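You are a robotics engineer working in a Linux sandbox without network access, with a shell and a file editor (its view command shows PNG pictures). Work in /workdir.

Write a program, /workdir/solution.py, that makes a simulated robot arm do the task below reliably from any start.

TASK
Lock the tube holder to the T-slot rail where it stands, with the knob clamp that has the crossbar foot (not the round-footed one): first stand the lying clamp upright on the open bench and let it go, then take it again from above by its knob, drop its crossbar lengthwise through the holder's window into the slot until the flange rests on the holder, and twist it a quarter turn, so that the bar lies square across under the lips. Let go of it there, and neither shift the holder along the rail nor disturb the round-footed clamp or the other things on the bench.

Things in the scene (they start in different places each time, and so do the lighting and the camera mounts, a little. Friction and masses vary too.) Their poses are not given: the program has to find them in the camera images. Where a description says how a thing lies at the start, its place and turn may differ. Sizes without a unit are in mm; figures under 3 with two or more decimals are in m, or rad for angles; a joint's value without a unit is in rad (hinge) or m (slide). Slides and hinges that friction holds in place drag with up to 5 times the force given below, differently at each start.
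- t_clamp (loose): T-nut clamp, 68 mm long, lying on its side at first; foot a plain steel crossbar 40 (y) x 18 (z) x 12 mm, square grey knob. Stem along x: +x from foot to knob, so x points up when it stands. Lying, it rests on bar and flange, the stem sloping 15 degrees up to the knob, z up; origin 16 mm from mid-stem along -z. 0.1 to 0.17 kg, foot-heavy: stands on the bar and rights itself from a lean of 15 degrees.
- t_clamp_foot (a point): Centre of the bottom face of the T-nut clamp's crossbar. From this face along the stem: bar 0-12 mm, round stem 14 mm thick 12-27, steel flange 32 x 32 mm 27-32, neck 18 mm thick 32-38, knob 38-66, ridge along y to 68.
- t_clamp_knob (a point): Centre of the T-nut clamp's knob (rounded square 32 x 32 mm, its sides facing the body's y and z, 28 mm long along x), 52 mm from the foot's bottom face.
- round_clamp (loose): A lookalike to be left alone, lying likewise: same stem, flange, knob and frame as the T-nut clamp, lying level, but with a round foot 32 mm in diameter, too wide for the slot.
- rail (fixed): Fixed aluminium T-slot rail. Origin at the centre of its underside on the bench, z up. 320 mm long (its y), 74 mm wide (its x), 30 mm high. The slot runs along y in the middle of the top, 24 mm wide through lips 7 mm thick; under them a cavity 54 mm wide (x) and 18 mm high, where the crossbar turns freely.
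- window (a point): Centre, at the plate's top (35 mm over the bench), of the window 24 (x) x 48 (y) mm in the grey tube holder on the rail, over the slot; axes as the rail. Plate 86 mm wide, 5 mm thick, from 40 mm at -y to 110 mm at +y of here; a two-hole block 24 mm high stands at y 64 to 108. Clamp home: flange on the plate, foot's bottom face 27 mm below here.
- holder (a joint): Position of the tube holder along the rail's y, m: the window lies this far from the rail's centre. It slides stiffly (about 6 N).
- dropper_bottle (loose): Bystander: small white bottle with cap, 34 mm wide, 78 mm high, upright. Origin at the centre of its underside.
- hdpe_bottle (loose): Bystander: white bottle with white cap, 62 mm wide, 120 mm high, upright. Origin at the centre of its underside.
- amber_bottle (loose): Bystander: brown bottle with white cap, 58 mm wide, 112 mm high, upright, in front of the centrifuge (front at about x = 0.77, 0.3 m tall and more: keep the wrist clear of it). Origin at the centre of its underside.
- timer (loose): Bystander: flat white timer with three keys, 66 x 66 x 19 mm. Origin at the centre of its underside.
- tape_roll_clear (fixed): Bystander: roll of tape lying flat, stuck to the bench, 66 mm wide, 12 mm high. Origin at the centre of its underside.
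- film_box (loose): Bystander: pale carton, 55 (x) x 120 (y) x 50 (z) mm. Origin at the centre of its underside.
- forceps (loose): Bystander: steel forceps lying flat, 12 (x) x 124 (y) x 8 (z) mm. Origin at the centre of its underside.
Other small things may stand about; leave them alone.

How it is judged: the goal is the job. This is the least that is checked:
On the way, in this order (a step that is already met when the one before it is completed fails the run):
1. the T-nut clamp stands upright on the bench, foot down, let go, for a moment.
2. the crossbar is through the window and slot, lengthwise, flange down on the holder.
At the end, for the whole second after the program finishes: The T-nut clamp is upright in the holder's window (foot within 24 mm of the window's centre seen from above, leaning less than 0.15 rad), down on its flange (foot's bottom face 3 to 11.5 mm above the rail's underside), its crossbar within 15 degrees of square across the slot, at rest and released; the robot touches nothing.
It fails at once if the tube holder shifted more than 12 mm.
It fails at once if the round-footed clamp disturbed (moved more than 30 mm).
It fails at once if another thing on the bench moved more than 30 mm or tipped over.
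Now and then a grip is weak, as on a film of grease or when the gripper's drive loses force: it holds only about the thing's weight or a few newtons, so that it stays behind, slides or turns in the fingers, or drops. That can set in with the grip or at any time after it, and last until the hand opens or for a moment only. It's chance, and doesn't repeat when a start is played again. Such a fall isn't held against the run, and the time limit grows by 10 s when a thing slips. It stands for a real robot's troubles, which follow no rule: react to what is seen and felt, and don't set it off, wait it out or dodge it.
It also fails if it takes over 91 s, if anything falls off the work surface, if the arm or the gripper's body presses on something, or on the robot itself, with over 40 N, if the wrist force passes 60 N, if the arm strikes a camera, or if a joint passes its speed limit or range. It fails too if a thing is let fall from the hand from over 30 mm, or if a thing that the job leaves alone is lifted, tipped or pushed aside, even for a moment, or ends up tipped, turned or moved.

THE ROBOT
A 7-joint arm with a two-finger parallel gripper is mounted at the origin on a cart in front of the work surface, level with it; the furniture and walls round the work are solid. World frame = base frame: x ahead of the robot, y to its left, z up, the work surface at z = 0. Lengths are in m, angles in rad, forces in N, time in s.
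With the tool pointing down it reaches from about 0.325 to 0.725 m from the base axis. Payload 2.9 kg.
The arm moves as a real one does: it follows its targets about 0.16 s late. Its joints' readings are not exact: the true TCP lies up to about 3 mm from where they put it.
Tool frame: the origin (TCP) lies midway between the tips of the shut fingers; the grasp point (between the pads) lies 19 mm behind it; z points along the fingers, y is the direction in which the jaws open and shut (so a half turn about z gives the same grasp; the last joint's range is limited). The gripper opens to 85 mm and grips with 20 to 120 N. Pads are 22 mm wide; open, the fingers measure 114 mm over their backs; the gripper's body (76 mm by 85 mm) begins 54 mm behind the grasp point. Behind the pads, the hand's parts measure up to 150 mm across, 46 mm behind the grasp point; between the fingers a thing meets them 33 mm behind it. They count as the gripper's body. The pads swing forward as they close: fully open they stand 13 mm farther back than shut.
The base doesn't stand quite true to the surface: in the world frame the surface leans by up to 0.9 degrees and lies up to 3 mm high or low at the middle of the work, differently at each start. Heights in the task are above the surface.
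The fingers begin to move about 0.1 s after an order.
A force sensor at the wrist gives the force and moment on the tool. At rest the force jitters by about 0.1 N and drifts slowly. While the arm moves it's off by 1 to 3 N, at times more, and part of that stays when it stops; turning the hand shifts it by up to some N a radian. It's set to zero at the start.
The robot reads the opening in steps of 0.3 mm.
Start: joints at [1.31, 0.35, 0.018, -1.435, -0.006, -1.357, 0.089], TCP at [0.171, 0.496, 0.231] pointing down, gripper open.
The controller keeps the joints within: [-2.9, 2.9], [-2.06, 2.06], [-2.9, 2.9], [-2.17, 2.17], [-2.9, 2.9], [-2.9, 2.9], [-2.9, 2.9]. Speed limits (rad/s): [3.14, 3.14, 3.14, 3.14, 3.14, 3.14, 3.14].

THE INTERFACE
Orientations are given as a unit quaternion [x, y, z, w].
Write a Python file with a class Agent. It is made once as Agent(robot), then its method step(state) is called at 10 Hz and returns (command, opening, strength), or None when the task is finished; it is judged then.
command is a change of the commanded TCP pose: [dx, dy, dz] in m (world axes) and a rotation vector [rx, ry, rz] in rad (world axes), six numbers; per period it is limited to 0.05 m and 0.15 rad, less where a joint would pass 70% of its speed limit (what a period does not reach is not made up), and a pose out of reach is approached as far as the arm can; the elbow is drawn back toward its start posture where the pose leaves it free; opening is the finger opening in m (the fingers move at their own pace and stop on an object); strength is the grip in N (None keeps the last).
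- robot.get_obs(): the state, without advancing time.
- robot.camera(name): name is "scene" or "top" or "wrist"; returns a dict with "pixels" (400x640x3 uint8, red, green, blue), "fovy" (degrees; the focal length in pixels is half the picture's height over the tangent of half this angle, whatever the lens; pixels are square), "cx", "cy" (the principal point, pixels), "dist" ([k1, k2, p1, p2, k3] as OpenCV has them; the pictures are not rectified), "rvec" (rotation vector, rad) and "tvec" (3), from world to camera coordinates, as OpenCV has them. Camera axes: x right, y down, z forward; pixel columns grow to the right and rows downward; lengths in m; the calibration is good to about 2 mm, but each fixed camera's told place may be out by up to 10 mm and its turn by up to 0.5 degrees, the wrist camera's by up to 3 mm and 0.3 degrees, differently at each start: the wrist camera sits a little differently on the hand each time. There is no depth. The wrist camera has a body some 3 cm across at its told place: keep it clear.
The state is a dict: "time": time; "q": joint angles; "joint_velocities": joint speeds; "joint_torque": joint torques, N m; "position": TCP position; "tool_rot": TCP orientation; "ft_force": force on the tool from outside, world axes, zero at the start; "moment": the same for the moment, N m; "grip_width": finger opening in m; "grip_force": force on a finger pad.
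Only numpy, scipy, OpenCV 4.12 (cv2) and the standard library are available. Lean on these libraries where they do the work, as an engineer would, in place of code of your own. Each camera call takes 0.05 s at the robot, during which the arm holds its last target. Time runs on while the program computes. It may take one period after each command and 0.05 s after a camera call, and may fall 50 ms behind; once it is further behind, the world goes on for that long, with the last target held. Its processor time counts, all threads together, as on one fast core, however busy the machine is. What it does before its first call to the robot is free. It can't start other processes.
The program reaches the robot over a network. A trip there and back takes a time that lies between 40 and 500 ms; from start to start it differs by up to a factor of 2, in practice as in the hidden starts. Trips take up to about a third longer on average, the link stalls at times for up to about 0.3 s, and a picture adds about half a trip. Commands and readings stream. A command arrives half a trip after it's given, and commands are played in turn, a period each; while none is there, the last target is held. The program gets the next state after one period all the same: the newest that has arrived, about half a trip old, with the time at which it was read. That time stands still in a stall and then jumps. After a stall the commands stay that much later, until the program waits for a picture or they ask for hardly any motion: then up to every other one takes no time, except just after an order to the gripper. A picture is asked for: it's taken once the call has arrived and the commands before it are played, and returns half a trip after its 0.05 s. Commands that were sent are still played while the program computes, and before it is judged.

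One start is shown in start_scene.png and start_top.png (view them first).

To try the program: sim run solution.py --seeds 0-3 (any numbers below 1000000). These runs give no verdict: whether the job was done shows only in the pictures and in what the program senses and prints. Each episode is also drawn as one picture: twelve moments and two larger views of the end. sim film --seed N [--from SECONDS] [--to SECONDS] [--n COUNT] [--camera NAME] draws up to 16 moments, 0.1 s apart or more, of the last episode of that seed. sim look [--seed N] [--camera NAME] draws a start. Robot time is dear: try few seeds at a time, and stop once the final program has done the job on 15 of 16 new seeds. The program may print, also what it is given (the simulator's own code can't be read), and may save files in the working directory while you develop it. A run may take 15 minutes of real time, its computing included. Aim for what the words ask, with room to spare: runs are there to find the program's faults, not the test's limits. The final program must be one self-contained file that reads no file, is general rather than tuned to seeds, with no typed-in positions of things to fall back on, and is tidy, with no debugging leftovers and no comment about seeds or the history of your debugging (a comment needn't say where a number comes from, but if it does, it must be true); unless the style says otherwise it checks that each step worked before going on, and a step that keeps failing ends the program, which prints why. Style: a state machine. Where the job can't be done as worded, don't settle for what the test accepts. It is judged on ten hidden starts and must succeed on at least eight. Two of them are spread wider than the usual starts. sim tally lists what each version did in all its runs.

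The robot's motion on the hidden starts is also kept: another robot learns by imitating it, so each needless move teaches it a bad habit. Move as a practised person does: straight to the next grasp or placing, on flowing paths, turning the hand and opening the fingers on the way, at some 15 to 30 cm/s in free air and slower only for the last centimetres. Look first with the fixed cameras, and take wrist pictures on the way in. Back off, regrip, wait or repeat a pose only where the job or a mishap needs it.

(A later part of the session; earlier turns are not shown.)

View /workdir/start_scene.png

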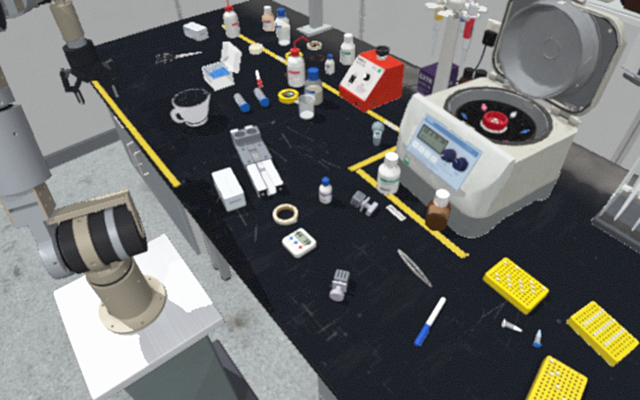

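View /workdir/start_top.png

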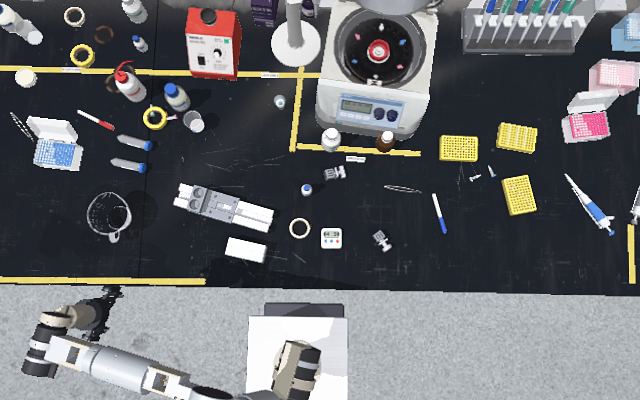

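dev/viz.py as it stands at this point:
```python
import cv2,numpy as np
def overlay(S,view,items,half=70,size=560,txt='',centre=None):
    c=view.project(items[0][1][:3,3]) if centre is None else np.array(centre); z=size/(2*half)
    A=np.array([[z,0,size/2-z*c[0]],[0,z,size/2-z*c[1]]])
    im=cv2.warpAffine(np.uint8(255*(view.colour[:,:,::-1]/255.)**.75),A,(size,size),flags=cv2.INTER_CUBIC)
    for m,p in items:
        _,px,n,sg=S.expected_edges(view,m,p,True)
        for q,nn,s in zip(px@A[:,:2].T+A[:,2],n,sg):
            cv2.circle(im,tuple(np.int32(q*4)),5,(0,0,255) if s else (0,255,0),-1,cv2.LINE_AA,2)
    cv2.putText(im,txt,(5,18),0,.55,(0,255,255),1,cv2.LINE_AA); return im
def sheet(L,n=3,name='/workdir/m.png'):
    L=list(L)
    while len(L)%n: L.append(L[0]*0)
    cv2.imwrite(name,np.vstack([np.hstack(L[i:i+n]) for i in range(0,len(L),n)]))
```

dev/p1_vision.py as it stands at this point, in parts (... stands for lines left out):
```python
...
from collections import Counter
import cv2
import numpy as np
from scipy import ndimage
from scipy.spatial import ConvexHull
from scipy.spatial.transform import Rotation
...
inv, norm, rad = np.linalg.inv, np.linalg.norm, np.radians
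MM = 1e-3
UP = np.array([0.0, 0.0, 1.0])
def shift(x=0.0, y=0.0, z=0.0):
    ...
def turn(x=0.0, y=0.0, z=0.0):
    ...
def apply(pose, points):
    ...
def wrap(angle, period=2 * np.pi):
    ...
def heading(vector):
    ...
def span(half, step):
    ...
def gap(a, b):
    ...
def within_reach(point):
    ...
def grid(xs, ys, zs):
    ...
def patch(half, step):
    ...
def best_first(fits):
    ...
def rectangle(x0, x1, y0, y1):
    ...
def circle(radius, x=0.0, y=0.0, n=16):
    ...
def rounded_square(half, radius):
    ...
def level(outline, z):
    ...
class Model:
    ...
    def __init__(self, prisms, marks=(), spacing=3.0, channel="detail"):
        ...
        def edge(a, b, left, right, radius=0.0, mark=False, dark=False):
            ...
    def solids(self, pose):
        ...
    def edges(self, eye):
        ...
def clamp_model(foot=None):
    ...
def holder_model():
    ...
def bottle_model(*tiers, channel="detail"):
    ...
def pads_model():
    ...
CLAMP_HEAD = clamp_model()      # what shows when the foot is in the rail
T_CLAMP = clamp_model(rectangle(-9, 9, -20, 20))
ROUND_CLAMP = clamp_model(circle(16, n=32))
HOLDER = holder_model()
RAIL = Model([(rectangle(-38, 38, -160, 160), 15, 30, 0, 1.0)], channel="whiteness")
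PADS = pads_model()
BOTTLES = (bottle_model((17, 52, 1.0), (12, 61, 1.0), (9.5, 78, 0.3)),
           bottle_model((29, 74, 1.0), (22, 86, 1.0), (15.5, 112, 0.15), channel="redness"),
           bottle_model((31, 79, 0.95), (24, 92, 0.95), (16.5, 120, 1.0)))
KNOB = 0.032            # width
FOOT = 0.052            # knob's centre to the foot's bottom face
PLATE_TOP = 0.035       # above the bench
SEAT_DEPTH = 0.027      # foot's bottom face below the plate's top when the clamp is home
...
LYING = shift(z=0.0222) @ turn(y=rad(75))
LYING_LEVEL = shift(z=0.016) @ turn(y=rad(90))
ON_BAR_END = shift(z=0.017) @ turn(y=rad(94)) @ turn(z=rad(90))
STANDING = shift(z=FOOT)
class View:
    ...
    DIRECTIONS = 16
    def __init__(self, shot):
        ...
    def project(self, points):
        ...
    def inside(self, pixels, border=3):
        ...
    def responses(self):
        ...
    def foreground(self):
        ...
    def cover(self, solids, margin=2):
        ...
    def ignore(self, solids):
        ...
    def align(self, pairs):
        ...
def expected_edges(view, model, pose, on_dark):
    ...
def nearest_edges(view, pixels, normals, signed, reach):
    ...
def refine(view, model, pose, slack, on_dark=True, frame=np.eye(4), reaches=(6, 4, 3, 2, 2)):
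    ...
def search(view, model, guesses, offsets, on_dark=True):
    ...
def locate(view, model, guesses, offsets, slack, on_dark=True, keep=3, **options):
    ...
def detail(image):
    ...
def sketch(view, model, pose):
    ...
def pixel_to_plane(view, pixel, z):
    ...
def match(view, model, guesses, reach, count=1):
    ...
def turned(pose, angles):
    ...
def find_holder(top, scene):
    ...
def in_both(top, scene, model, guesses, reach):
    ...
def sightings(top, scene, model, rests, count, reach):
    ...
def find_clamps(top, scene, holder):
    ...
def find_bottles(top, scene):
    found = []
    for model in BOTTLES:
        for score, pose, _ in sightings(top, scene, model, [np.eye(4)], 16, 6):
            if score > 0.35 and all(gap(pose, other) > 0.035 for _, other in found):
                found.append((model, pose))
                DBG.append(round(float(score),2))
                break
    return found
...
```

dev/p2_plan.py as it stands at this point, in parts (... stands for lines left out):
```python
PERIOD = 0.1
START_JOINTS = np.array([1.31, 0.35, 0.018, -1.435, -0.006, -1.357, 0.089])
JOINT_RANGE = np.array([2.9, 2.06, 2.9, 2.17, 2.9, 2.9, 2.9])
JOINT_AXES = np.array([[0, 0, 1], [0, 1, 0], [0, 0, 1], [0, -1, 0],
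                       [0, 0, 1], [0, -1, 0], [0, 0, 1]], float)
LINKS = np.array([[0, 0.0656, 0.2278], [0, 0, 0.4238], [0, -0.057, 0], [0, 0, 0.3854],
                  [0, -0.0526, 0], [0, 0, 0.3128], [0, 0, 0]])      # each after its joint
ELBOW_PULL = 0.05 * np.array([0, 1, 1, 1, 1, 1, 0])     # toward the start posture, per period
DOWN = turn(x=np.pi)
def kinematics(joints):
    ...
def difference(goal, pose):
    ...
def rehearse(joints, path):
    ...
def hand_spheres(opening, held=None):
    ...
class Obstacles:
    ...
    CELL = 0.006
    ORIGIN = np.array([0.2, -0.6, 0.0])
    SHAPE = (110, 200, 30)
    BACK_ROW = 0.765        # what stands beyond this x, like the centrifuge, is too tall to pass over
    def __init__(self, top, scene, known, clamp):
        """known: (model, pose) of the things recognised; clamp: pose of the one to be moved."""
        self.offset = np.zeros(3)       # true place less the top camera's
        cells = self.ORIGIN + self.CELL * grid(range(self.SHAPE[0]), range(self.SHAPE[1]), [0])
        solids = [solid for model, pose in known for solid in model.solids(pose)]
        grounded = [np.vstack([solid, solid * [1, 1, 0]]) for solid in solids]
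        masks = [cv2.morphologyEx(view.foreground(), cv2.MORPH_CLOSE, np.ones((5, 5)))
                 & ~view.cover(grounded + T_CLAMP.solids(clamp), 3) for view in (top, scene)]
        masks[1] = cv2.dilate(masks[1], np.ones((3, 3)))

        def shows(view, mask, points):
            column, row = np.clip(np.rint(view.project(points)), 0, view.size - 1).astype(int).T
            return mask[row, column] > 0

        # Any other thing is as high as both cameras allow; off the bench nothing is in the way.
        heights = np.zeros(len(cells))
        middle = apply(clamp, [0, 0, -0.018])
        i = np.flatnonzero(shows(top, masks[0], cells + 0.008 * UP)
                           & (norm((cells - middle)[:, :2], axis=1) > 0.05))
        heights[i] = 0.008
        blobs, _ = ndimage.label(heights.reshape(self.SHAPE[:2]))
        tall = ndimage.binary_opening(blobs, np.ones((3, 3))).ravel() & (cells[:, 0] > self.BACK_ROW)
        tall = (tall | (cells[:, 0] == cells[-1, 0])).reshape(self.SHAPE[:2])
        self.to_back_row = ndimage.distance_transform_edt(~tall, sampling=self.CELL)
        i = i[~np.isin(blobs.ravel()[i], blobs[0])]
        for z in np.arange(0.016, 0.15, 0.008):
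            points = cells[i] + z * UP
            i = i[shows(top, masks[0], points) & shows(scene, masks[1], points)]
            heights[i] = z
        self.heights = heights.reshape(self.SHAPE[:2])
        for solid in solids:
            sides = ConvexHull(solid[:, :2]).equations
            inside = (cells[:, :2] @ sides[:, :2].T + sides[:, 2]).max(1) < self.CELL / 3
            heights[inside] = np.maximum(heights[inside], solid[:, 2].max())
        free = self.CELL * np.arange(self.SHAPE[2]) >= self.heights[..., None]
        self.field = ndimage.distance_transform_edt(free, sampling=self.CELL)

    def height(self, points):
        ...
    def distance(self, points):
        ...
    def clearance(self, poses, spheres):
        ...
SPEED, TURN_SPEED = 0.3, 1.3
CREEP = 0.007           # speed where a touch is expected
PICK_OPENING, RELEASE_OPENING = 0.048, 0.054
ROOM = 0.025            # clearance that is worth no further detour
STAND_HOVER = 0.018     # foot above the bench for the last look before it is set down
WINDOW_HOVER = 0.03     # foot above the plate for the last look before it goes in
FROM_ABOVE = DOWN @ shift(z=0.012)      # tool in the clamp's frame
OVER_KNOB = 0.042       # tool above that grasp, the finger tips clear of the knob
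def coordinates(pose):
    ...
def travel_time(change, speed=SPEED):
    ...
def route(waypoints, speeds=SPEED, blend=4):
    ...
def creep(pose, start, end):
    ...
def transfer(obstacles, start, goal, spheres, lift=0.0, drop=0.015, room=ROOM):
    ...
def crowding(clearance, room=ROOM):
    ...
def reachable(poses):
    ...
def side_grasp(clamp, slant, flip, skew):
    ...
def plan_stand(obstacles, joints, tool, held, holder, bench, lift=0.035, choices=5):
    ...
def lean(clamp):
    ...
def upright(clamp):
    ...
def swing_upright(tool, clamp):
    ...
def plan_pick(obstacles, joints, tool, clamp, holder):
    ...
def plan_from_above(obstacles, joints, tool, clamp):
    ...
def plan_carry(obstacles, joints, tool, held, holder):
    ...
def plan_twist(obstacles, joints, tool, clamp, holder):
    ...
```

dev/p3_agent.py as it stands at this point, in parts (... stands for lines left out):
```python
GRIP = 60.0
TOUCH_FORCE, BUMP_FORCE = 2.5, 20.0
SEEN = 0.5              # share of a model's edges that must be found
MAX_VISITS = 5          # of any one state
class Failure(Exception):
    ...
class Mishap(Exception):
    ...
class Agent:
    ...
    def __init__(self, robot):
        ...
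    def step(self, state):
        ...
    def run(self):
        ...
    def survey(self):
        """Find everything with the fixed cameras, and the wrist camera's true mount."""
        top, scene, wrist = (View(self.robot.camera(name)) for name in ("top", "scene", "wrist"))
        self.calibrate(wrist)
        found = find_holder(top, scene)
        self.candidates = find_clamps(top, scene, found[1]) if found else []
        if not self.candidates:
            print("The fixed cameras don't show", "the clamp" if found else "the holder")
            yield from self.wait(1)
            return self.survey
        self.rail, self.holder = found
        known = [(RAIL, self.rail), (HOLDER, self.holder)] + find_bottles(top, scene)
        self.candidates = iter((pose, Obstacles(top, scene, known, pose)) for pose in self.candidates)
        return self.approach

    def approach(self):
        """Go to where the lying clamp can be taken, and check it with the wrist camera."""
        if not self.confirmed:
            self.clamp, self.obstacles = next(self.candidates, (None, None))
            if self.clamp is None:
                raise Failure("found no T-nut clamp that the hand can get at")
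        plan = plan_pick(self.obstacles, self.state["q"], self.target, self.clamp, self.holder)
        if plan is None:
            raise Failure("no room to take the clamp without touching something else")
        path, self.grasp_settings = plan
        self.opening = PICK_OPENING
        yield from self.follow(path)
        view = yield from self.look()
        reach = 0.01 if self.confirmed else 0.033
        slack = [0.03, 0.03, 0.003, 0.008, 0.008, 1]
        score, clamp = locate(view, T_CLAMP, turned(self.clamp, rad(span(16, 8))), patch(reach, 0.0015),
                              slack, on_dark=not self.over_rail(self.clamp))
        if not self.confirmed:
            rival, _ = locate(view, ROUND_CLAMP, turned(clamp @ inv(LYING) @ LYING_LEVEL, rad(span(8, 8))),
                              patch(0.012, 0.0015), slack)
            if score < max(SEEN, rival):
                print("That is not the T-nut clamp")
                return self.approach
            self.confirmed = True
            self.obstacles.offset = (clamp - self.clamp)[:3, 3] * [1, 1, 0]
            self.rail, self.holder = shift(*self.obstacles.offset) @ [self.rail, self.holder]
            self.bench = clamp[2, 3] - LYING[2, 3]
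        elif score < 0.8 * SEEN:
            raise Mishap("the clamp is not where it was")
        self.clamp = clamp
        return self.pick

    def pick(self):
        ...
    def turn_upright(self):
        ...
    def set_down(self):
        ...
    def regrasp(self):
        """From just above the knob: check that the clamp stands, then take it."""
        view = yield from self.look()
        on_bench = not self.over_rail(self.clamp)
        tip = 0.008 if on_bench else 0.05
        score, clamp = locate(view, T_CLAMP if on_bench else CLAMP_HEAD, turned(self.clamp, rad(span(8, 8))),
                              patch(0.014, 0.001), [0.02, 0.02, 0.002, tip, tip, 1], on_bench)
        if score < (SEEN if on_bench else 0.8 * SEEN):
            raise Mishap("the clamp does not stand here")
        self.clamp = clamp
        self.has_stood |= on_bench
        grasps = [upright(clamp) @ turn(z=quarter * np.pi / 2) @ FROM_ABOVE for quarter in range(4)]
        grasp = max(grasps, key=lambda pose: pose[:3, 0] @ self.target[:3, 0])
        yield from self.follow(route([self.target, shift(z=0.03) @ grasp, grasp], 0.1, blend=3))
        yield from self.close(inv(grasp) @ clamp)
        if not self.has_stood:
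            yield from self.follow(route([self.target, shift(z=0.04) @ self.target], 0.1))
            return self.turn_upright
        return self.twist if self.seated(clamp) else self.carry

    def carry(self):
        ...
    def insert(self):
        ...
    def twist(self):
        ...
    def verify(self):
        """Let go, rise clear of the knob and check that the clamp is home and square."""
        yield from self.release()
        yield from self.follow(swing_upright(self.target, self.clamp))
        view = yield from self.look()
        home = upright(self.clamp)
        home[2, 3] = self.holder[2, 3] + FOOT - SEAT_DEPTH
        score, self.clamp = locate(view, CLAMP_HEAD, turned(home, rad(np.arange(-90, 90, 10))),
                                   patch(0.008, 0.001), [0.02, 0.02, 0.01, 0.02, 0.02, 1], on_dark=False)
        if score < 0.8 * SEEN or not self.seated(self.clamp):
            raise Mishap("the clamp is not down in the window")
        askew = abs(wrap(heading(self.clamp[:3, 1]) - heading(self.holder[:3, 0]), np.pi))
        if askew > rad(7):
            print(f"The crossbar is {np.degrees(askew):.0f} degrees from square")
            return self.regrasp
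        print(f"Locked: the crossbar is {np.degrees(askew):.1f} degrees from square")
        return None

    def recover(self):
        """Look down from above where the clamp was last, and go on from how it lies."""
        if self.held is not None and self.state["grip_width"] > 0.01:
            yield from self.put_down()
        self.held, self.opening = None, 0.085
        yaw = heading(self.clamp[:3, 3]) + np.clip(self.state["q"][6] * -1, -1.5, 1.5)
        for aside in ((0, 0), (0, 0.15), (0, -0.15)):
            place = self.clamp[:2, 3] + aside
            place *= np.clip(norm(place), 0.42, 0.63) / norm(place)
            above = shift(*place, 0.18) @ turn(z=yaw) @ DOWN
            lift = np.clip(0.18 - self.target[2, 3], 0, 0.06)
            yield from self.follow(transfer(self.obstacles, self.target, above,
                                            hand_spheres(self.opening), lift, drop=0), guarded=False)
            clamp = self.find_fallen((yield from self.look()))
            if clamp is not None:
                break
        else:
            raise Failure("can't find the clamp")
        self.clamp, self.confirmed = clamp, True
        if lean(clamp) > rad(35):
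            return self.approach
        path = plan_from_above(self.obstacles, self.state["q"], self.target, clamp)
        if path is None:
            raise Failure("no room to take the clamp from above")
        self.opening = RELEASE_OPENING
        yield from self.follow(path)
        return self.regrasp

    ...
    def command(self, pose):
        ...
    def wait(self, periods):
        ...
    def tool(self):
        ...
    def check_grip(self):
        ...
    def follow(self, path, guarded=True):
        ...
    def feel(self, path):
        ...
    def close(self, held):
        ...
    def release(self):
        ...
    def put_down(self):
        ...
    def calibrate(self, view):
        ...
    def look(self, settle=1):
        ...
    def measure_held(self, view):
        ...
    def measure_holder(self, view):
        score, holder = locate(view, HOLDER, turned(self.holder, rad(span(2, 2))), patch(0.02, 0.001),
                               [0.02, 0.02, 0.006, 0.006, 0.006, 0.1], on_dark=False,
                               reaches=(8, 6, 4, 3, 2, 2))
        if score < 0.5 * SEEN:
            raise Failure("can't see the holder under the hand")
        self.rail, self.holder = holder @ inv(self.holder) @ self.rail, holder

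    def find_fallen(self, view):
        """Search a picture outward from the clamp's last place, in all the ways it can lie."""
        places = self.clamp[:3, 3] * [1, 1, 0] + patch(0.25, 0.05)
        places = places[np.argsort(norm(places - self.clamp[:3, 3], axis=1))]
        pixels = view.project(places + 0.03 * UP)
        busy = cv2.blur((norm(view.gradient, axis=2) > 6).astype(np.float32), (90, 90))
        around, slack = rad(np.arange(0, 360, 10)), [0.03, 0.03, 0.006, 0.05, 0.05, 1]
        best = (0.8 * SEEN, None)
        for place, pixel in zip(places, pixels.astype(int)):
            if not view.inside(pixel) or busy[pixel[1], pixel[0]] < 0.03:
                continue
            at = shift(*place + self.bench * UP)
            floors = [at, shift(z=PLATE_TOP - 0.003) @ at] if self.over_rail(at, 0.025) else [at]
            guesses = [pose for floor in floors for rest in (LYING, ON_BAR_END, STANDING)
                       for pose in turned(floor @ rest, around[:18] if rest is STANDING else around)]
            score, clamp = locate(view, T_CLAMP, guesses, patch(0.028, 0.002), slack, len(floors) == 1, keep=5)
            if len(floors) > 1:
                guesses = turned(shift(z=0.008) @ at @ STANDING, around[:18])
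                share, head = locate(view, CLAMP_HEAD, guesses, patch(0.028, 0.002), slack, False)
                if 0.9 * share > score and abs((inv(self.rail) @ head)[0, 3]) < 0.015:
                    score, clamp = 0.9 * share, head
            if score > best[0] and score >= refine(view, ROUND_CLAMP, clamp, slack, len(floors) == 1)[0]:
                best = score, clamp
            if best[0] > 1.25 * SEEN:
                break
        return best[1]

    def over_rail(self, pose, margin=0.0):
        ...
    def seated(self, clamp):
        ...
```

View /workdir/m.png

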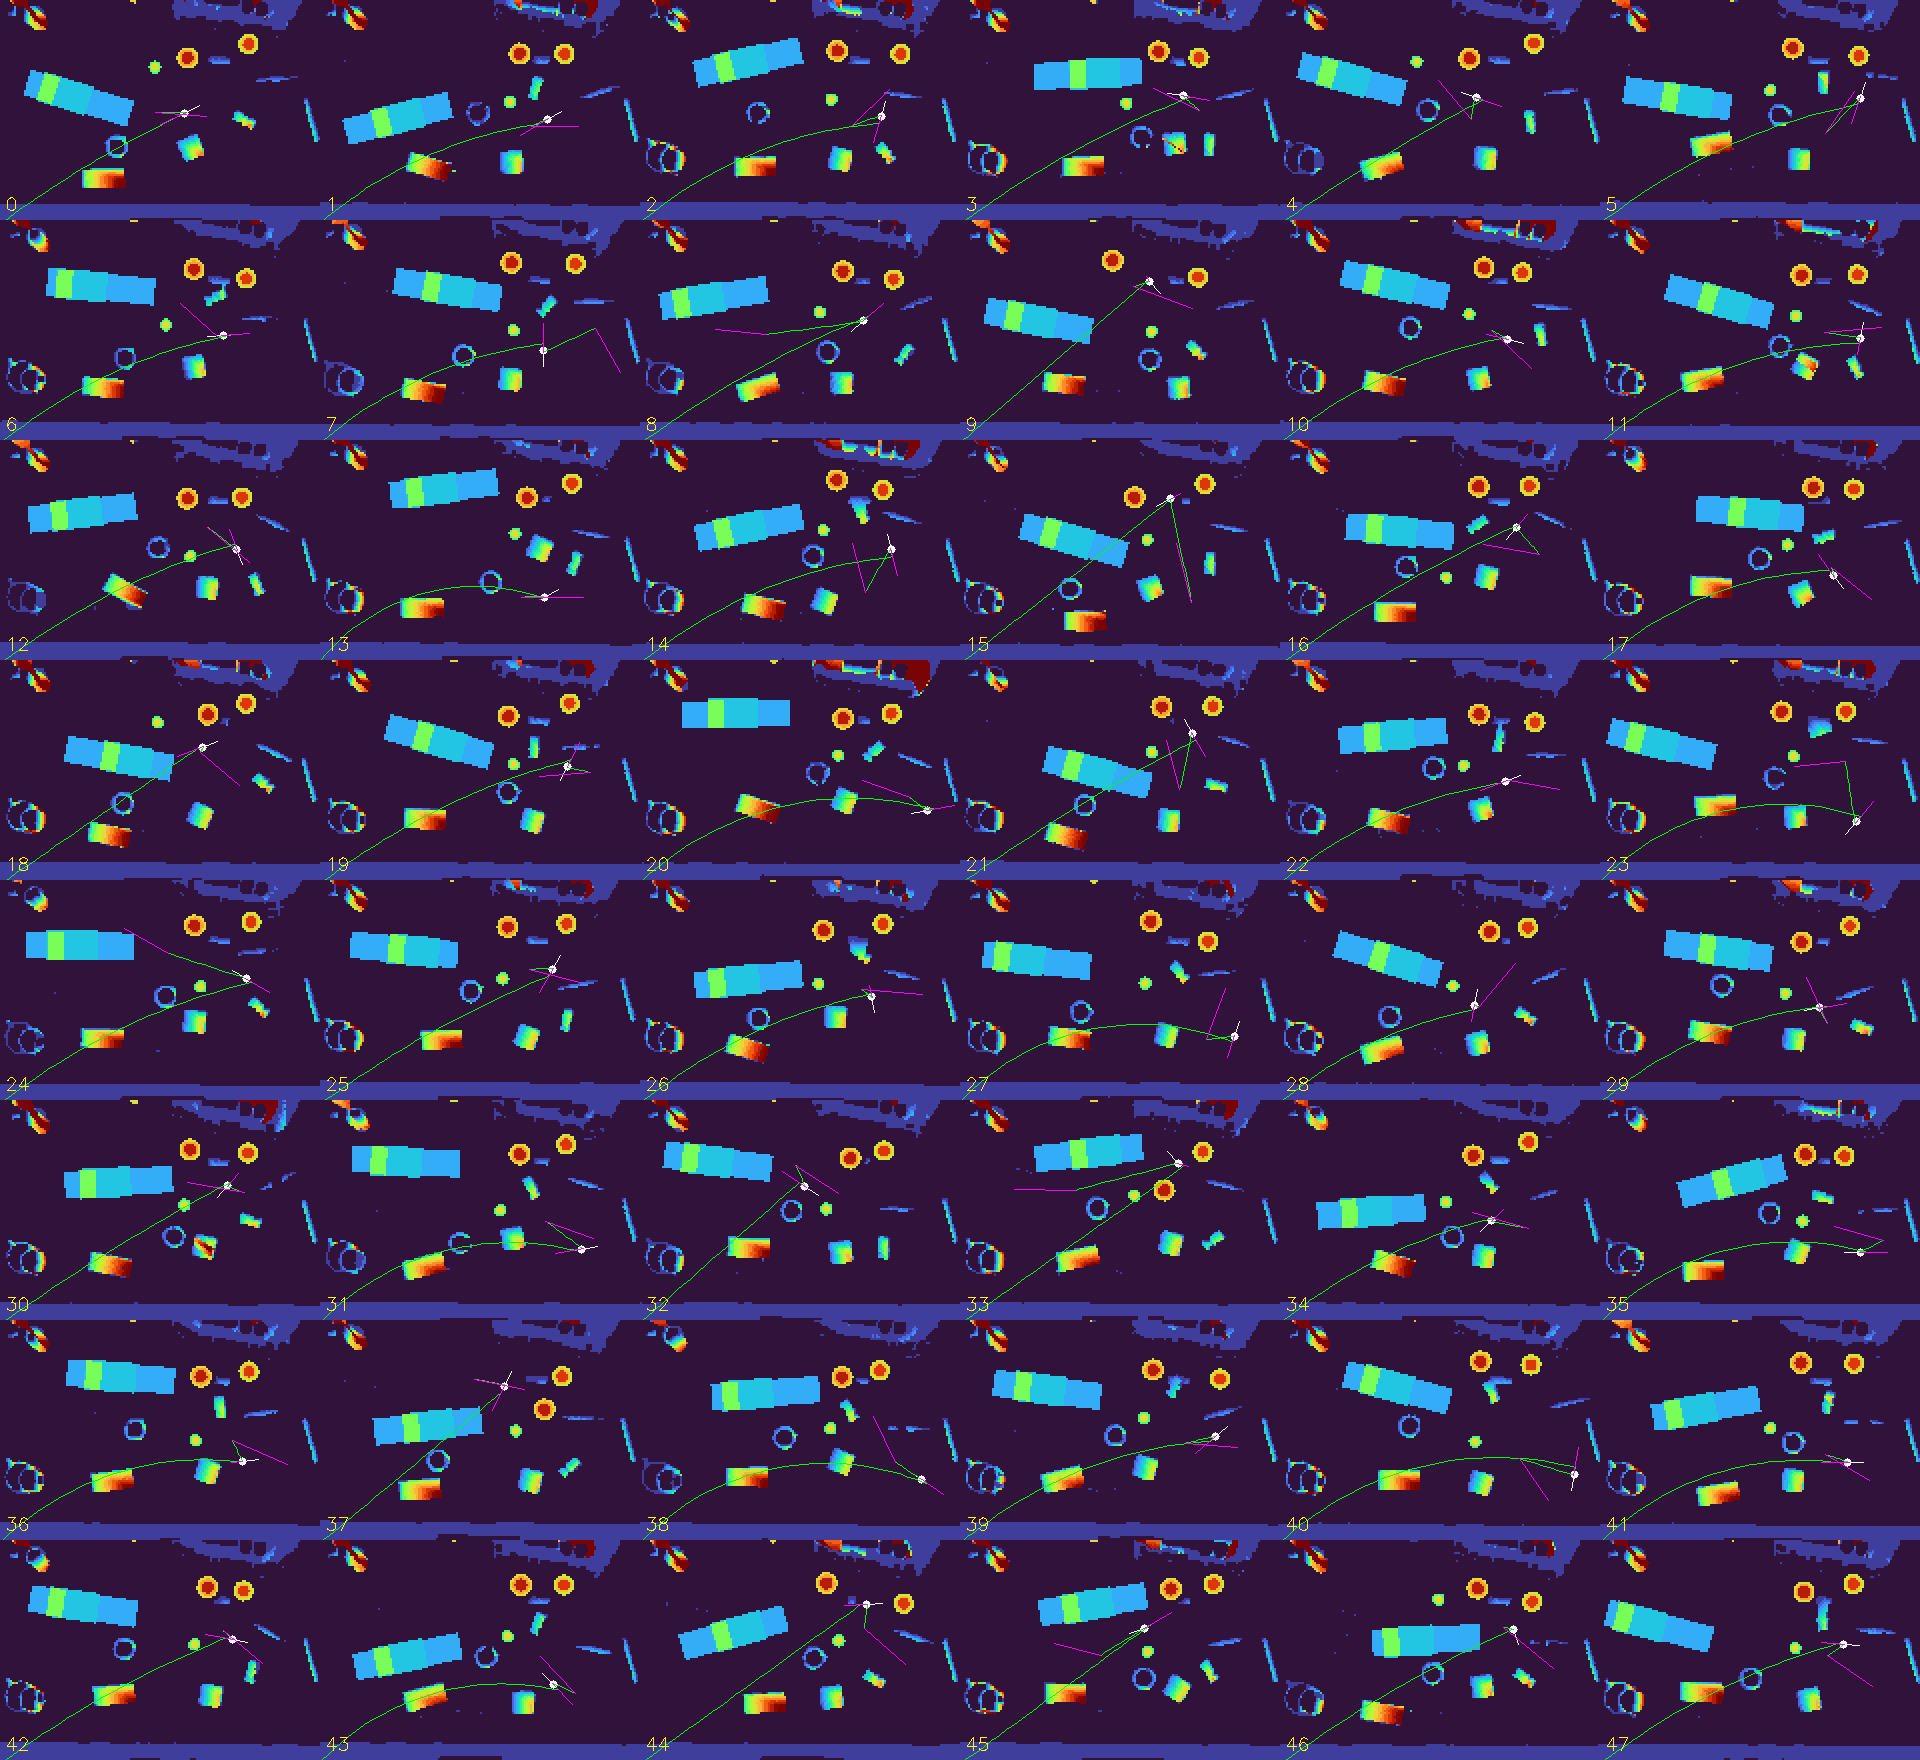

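```bash
cd /workdir; python3 - <<'E'
s=open('dev/p1_vision.py').read().replace("                DBG.append(round(float(score),2))\n","").replace("DBG=[]\n","")
open('dev/p1_vision.py','w').write(s)
s=open('dev/p2_plan.py').read().replace("free = self.CELL * np.arange(self.SHAPE[2]) >=","free = self.CELL * np.maximum(np.arange(self.SHAPE[2]) - 0.5, 0) >=")
open('dev/p2_plan.py','w').write(s)
E
cat > dev/p4_log.py <<'E'


import pickle as _pk, time as _time, traceback as _tb, sys as _sys
np.set_printoptions(precision=1, suppress=True, linewidth=170)
_L = dict(log=[], pics=[], fits=[]); _locate = locate
def _desc(p): return f"{p[:3,3]*1e3} lean {np.degrees(lean(p)):.1f} bar {np.degrees(heading(p[:3,1])):.1f}"
def locate(view, model, *a, **k):
    r = _locate(view, model, *a, **k); who = _sys._getframe(1).f_code.co_name
    name = [n for n in ("T_CLAMP", "ROUND_CLAMP", "CLAMP_HEAD", "HOLDER", "PADS") if globals()[n] is model][0]
    _L["fits"].append((len(_L["pics"]) - 1, who, name, r[0], r[1], view.pose.copy()))
    if who not in ("find_fallen", "find_holder"): print(f"    {who} {name} {r[0]:.2f} {_desc(r[1])}")
    return r
class _Robot:
    def __init__(s, r): s.r = r
    def get_obs(s): return s.r.get_obs()
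    def camera(s, n):
        c = s.r.camera(n); _L["pics"].append(dict(c, name=n, obs=s.r.get_obs())); return c
_Base = Agent
class Agent(_Base):
    def __init__(s, r): super().__init__(_Robot(r)); s._last = None
    def measure_held(s, v):
        h = s.held; super().measure_held(v); d = difference(s.held, h)
        print("    held change", d[:3] * 1e3, np.degrees(d[3:]), "at", s.held[:3, 3] * 1e3)
    def feel(s, path):
        r = yield from super().feel(path)
        if s.held is not None: print("    felt", r, "foot", apply(s.target @ s.held, [0, 0, -FOOT]) * 1e3, f"bench {s.bench*1e3:.1f} seat {s.holder[2,3]*1e3-27:.1f}")
        return r
    def step(s, st):
        try: o = super().step(st)
        except Exception: _tb.print_exc(file=_sys.stdout); o = None
        f = s.machine.gi_frame; n = f.f_locals.get("name") if f else "end"
        if n != s._last: print(f"{st['time']:.1f} {n}", np.degrees(s.grasp_settings) if n == "approach" else ""); s._last = n
        _L["log"].append((st, s.target.copy(), n, s.opening))
        if o is None or st["time"] > 85:
            fn = f"/workdir/data/r{int(_time.time()*100)%10**7}.pkl"; _L["mount"] = s.mount; _L["corr"] = s.correction
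            _pk.dump(_L, open(fn, "wb")); print(fn); return None
        return o
E
cat > dev/build.sh <<'E'
cd /workdir; cat dev/p1_vision.py dev/p2_plan.py dev/p3_agent.py > solution.py; cp solution.py dev/lib.py; cat solution.py dev/p4_log.py > dev/logged.py
E
cat > dev/show.py <<'E'
import pickle,sys,lib as S
from viz import *
L=[]
for f in sys.argv[1:]:
    D=pickle.load(open(f,'rb'))
    for i,who,name,sc,p,vp in D['fits']:
        if i<3 or name=='ROUND_CLAMP' or who=='find_fallen': continue
        v=S.View(D['pics'][i]);v.pose=vp
        L.append(overlay(S,v,[(getattr(S,name),p)],half=170 if name=='HOLDER' else 95,size=600,txt=f'{who} {sc:.2f}',centre=v.project(S.apply(p,[0,.03,0] if name=='HOLDER' else [0,0,-.015]))))
sheet(L,3)
E
sh dev/build.sh; sim run dev/logged.py --seeds 0; python3 dev/show.py $(ls -t data/r*.pkl|head -1)
```

View /workdir/m.png

```text
seed 0: ran (24.49 s, 0.62 s of it while the program computed)
  peaks (forces smoothed over 0.04 s; joint_speed as a share of its limit): {'wrist_N': 17.01, 'joint_speed': 0.43}
  printed:
        calibrate PADS 0.64 [-1.5  0.8 -1.3] lean 0.0 bar 90.0
    0.0 approach [50.  0.  0.]
        approach T_CLAMP 0.78 [514. -78.  21.] lean 74.9 bar -155.9
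        approach ROUND_CLAMP 0.47 [514.6 -80.   18.9] lean 89.8 bar -157.4
    4.4 pick 
    6.1 turn_upright 
        measure_held T_CLAMP 0.73 [552.4 -66.   66.7] lean 1.6 bar 159.0
        held change [-1.7 -0.3  2.7] [ 0.1 -0.4  0.1] at [-1.7 -0.3 -7.3]
    8.1 set_down 
        felt True foot [554.2 -57.   -1.6] bench -1.2 seat 8.0
    11.5 regrasp 
        regrasp T_CLAMP 0.75 [553.2 -57.4  51.2] lean 0.6 bar 158.5
    13.1 carry 
    15.6 insert 
        measure_held T_CLAMP 0.67 [560.3 249.1 116.6] lean 0.2 bar 72.7
        held change [-0.8 -0.1  2. ] [-0.   0.3  0.2] at [ -0.8  -0.1 -10. ]
        measure_holder HOLDER 0.44 [558.8 251.5  37.8] lean 0.4 bar 72.6
        felt True foot [558.7 251.7   8.9] bench -1.6 seat 10.8
    19.9 twist 
    21.7 verify 
        verify CLAMP_HEAD 0.63 [560.6 253.5  60.9] lean 1.3 bar 161.3
    Locked: the crossbar is 1.3 degrees from square
    22.6 end 
    /workdir/data/r1696411.pkl
seed 0 drawn, picture: /workdir/pics/film_3_0.png
1 run
```

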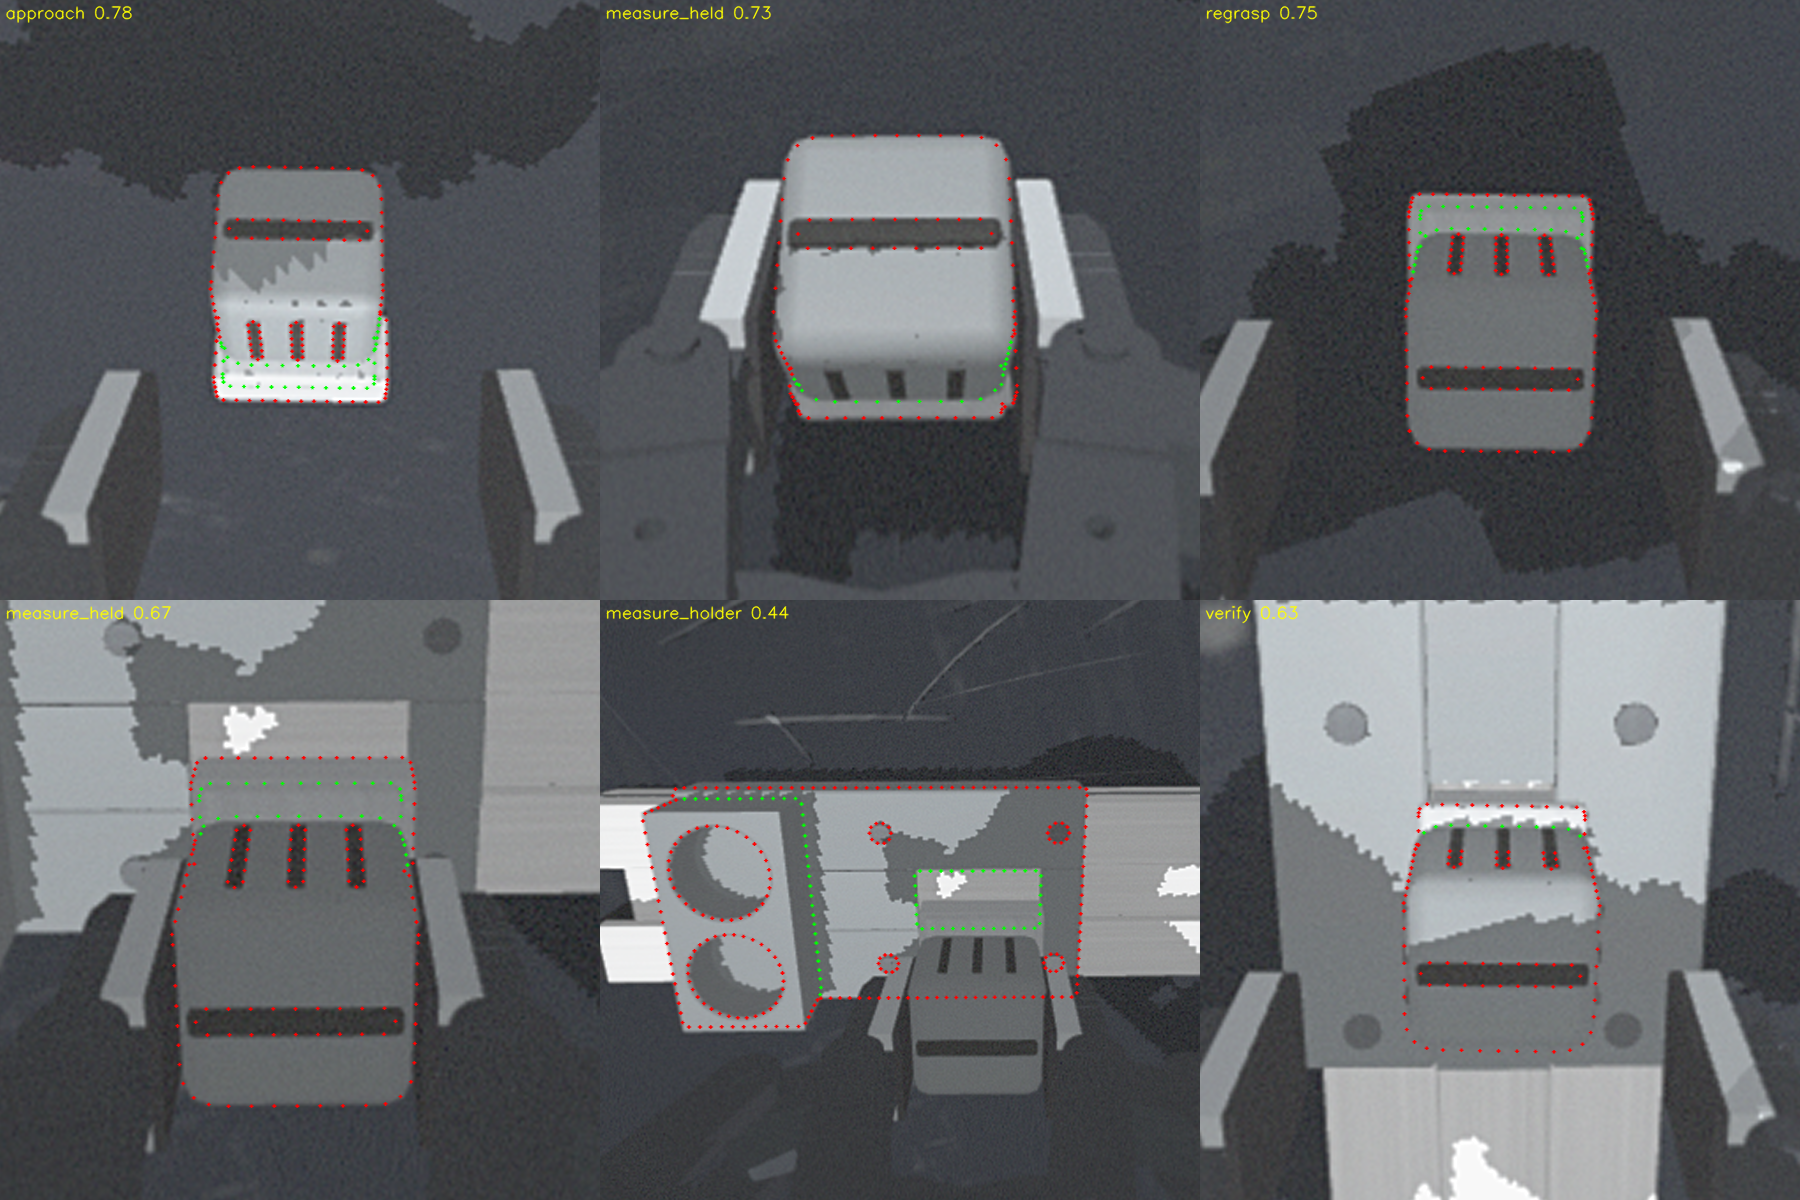

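View /workdir/pics/film_3_0.png

```bash
cd /workdir; sim run dev/logged.py --seeds 2,15,33 || echo fail; sim tally
```

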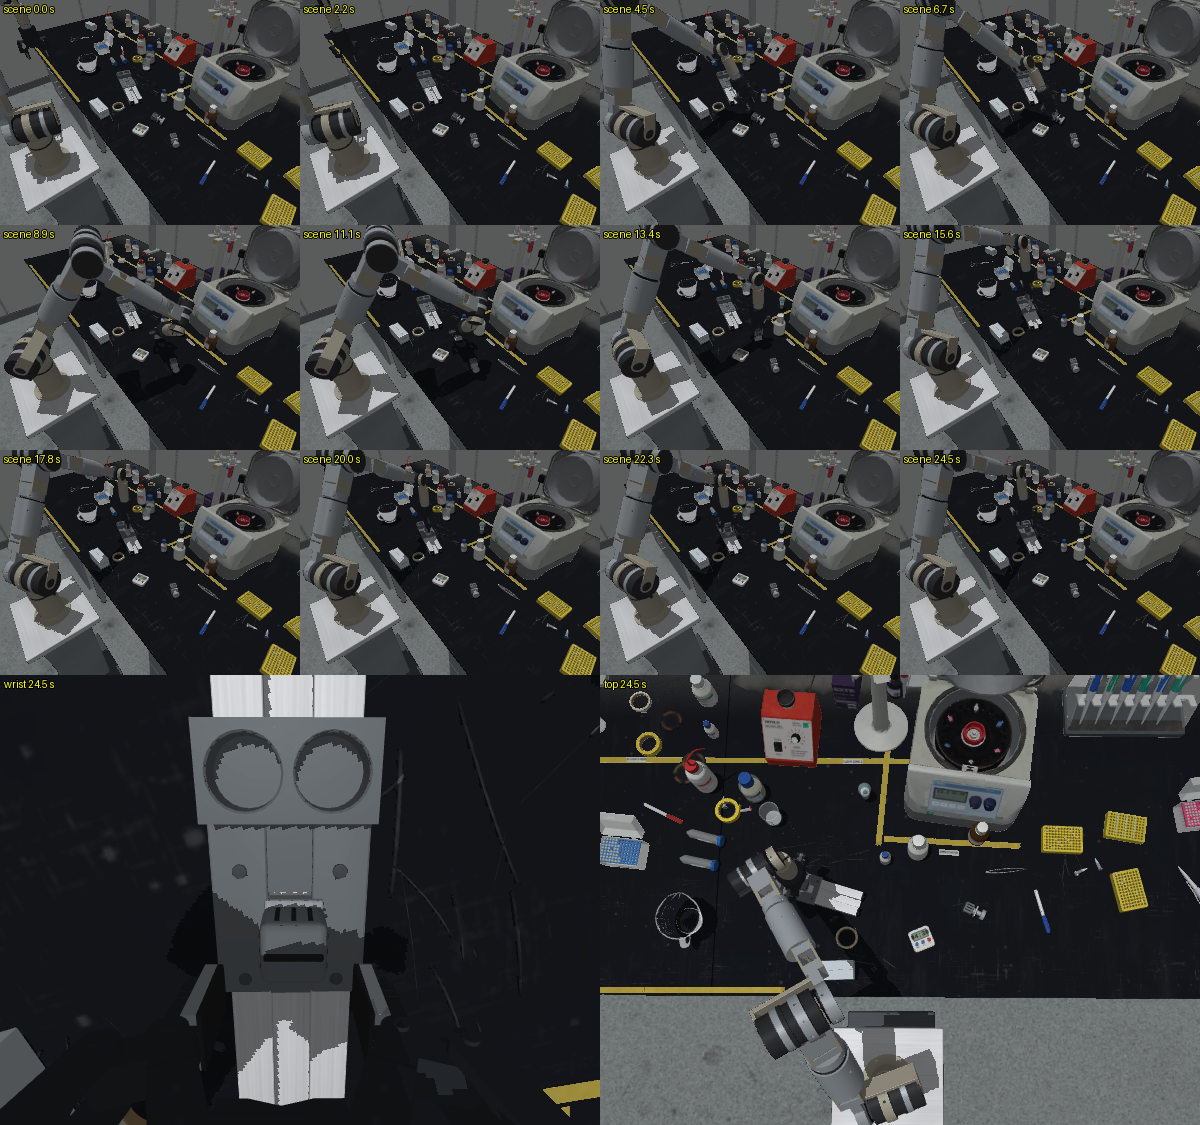

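```text
seed 2: ran (25.75 s, 0.63 s of it while the program computed)
  peaks (forces smoothed over 0.04 s; joint_speed as a share of its limit): {'wrist_N': 14.77, 'joint_speed': 0.5}
  printed:
        calibrate PADS 0.65 [-2.2  0.3  0.3] lean 0.0 bar 90.0
    0.0 approach [ 50. 180.   0.]
        approach T_CLAMP 0.76 [ 504.8 -253.5   17.9] lean 75.4 bar -105.5
        approach ROUND_CLAMP 0.51 [ 505.9 -253.8   14.9] lean 90.3 bar -105.0
    5.1 pick 
    6.8 turn_upright 
        measure_held T_CLAMP 0.77 [ 463.4 -192.6   65.1] lean 2.6 bar -121.3
        held change [-0.9  0.1  3.5] [-0.3  1.4  0.7] at [-0.9  0.1 -3.3]
    8.7 set_down 
        felt True foot [ 461.9 -191.9   -5.1] bench -4.3 seat 8.0
    12.0 regrasp 
        regrasp T_CLAMP 0.77 [ 462.1 -192.4   45.5] lean 0.6 bar -121.3
    13.7 carry 
    16.6 insert 
        measure_held T_CLAMP 0.71 [672.8 139.7 118.2] lean 0.6 bar -77.1
        held change [0.  0.1 0.5] [-0.4  0.2  0.1] at [  0.    0.1 -11.5]
        measure_holder HOLDER 0.53 [667.5 142.2  34.6] lean 0.2 bar 101.9
        felt True foot [667.6 142.2   5.3] bench -5.1 seat 7.6
    21.1 twist 
    22.8 verify 
        verify CLAMP_HEAD 0.79 [665.9 138.9  57.5] lean 1.1 bar 10.7
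    Locked: the crossbar is 1.2 degrees from square
    23.9 end 
    /workdir/data/r1703356.pkl
seed 15: ran (9.02 s, 0.55 s of it while the program computed)
  peaks (forces smoothed over 0.04 s; joint_speed as a share of its limit): {'wrist_N': 12.37, 'joint_speed': 0.34}
  printed:
        calibrate PADS 0.63 [ 0.7 -2.9 -1.4] lean 0.0 bar 90.0
    0.0 approach [ 65. 180.   0.]
        approach T_CLAMP 0.80 [ 676.1 -153.6   14.7] lean 75.6 bar 28.6
        approach ROUND_CLAMP 0.55 [ 675.4 -153.1    7.5] lean 90.1 bar 28.0
    5.4 pick 
    Giving up in turn_upright: no free spot to stand the clamp on
    7.3 end 
    /workdir/data/r1700027.pkl
seed 33: ran (27.57 s, 0.79 s of it while the program computed)
  peaks (forces smoothed over 0.04 s; joint_speed as a share of its limit): {'wrist_N': 17.43, 'joint_speed': 0.4}
  printed:
        calibrate PADS 0.65 [ 2.7 -0.1  1.1] lean 0.0 bar 90.0
    0.0 approach [80.  0.  0.]
        approach T_CLAMP 0.71 [ 664.6 -178.5   14. ] lean 75.0 bar -47.4
        approach ROUND_CLAMP 0.44 [ 668.2 -175.    13.6] lean 89.9 bar -47.5
    6.2 pick 
    8.0 turn_upright 
        measure_held T_CLAMP 0.73 [585.1 140.8  64.8] lean 0.6 bar 12.7
        held change [-0.2 -0.  -0.2] [ 0.3 -0.7  0.4] at [-0.2 -0.  -5.2]
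    11.3 set_down 
        felt True foot [584.5 141.7  -6.8] bench -8.2 seat 8.0
    14.9 regrasp 
        regrasp T_CLAMP 0.76 [586.2 146.4  44.7] lean 0.6 bar 11.9
    16.6 carry 
    19.1 insert 
        measure_held T_CLAMP 0.68 [706.9  34.1 118.5] lean 0.2 bar 96.9
        held change [4.  0.1 1.3] [ 0.  -0.1  0.2] at [  4.    0.1 -10.7]
        measure_holder HOLDER 0.52 [700.1  36.4  28.7] lean 0.3 bar 95.6
        felt True foot [700.   36.5  -0.1] bench -6.8 seat 1.7
    23.4 twist 
    25.1 verify 
        verify CLAMP_HEAD 0.77 [700.3  30.3  55. ] lean 1.9 bar 5.9
    Locked: the crossbar is 0.3 degrees from square
    25.9 end 
    /workdir/data/r1703049.pkl
seed 2 drawn, picture: /workdir/pics/film_6_2.png
seed 15 drawn, picture: /workdir/pics/film_6_15.png
seed 33 drawn, picture: /workdir/pics/film_6_33.png
3 run
version 1, dev/explore.py: 1 runs, on seeds 0; peak wrist force 2 N, highest fall 0 mm, largest shift of a thing to be left alone 0 mm
version 2, dev/explore2.py: 1 runs, on seeds 1; peak wrist force 20 N, highest fall 0 mm, largest shift of a thing to be left alone 0 mm
version 3, dev/logged.py: 4 runs, on seeds 0,2,15,33; peak wrist force 17 N, highest fall 0 mm, largest shift of a thing to be left alone 7 mm
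The program as it stands hasn't run.
```

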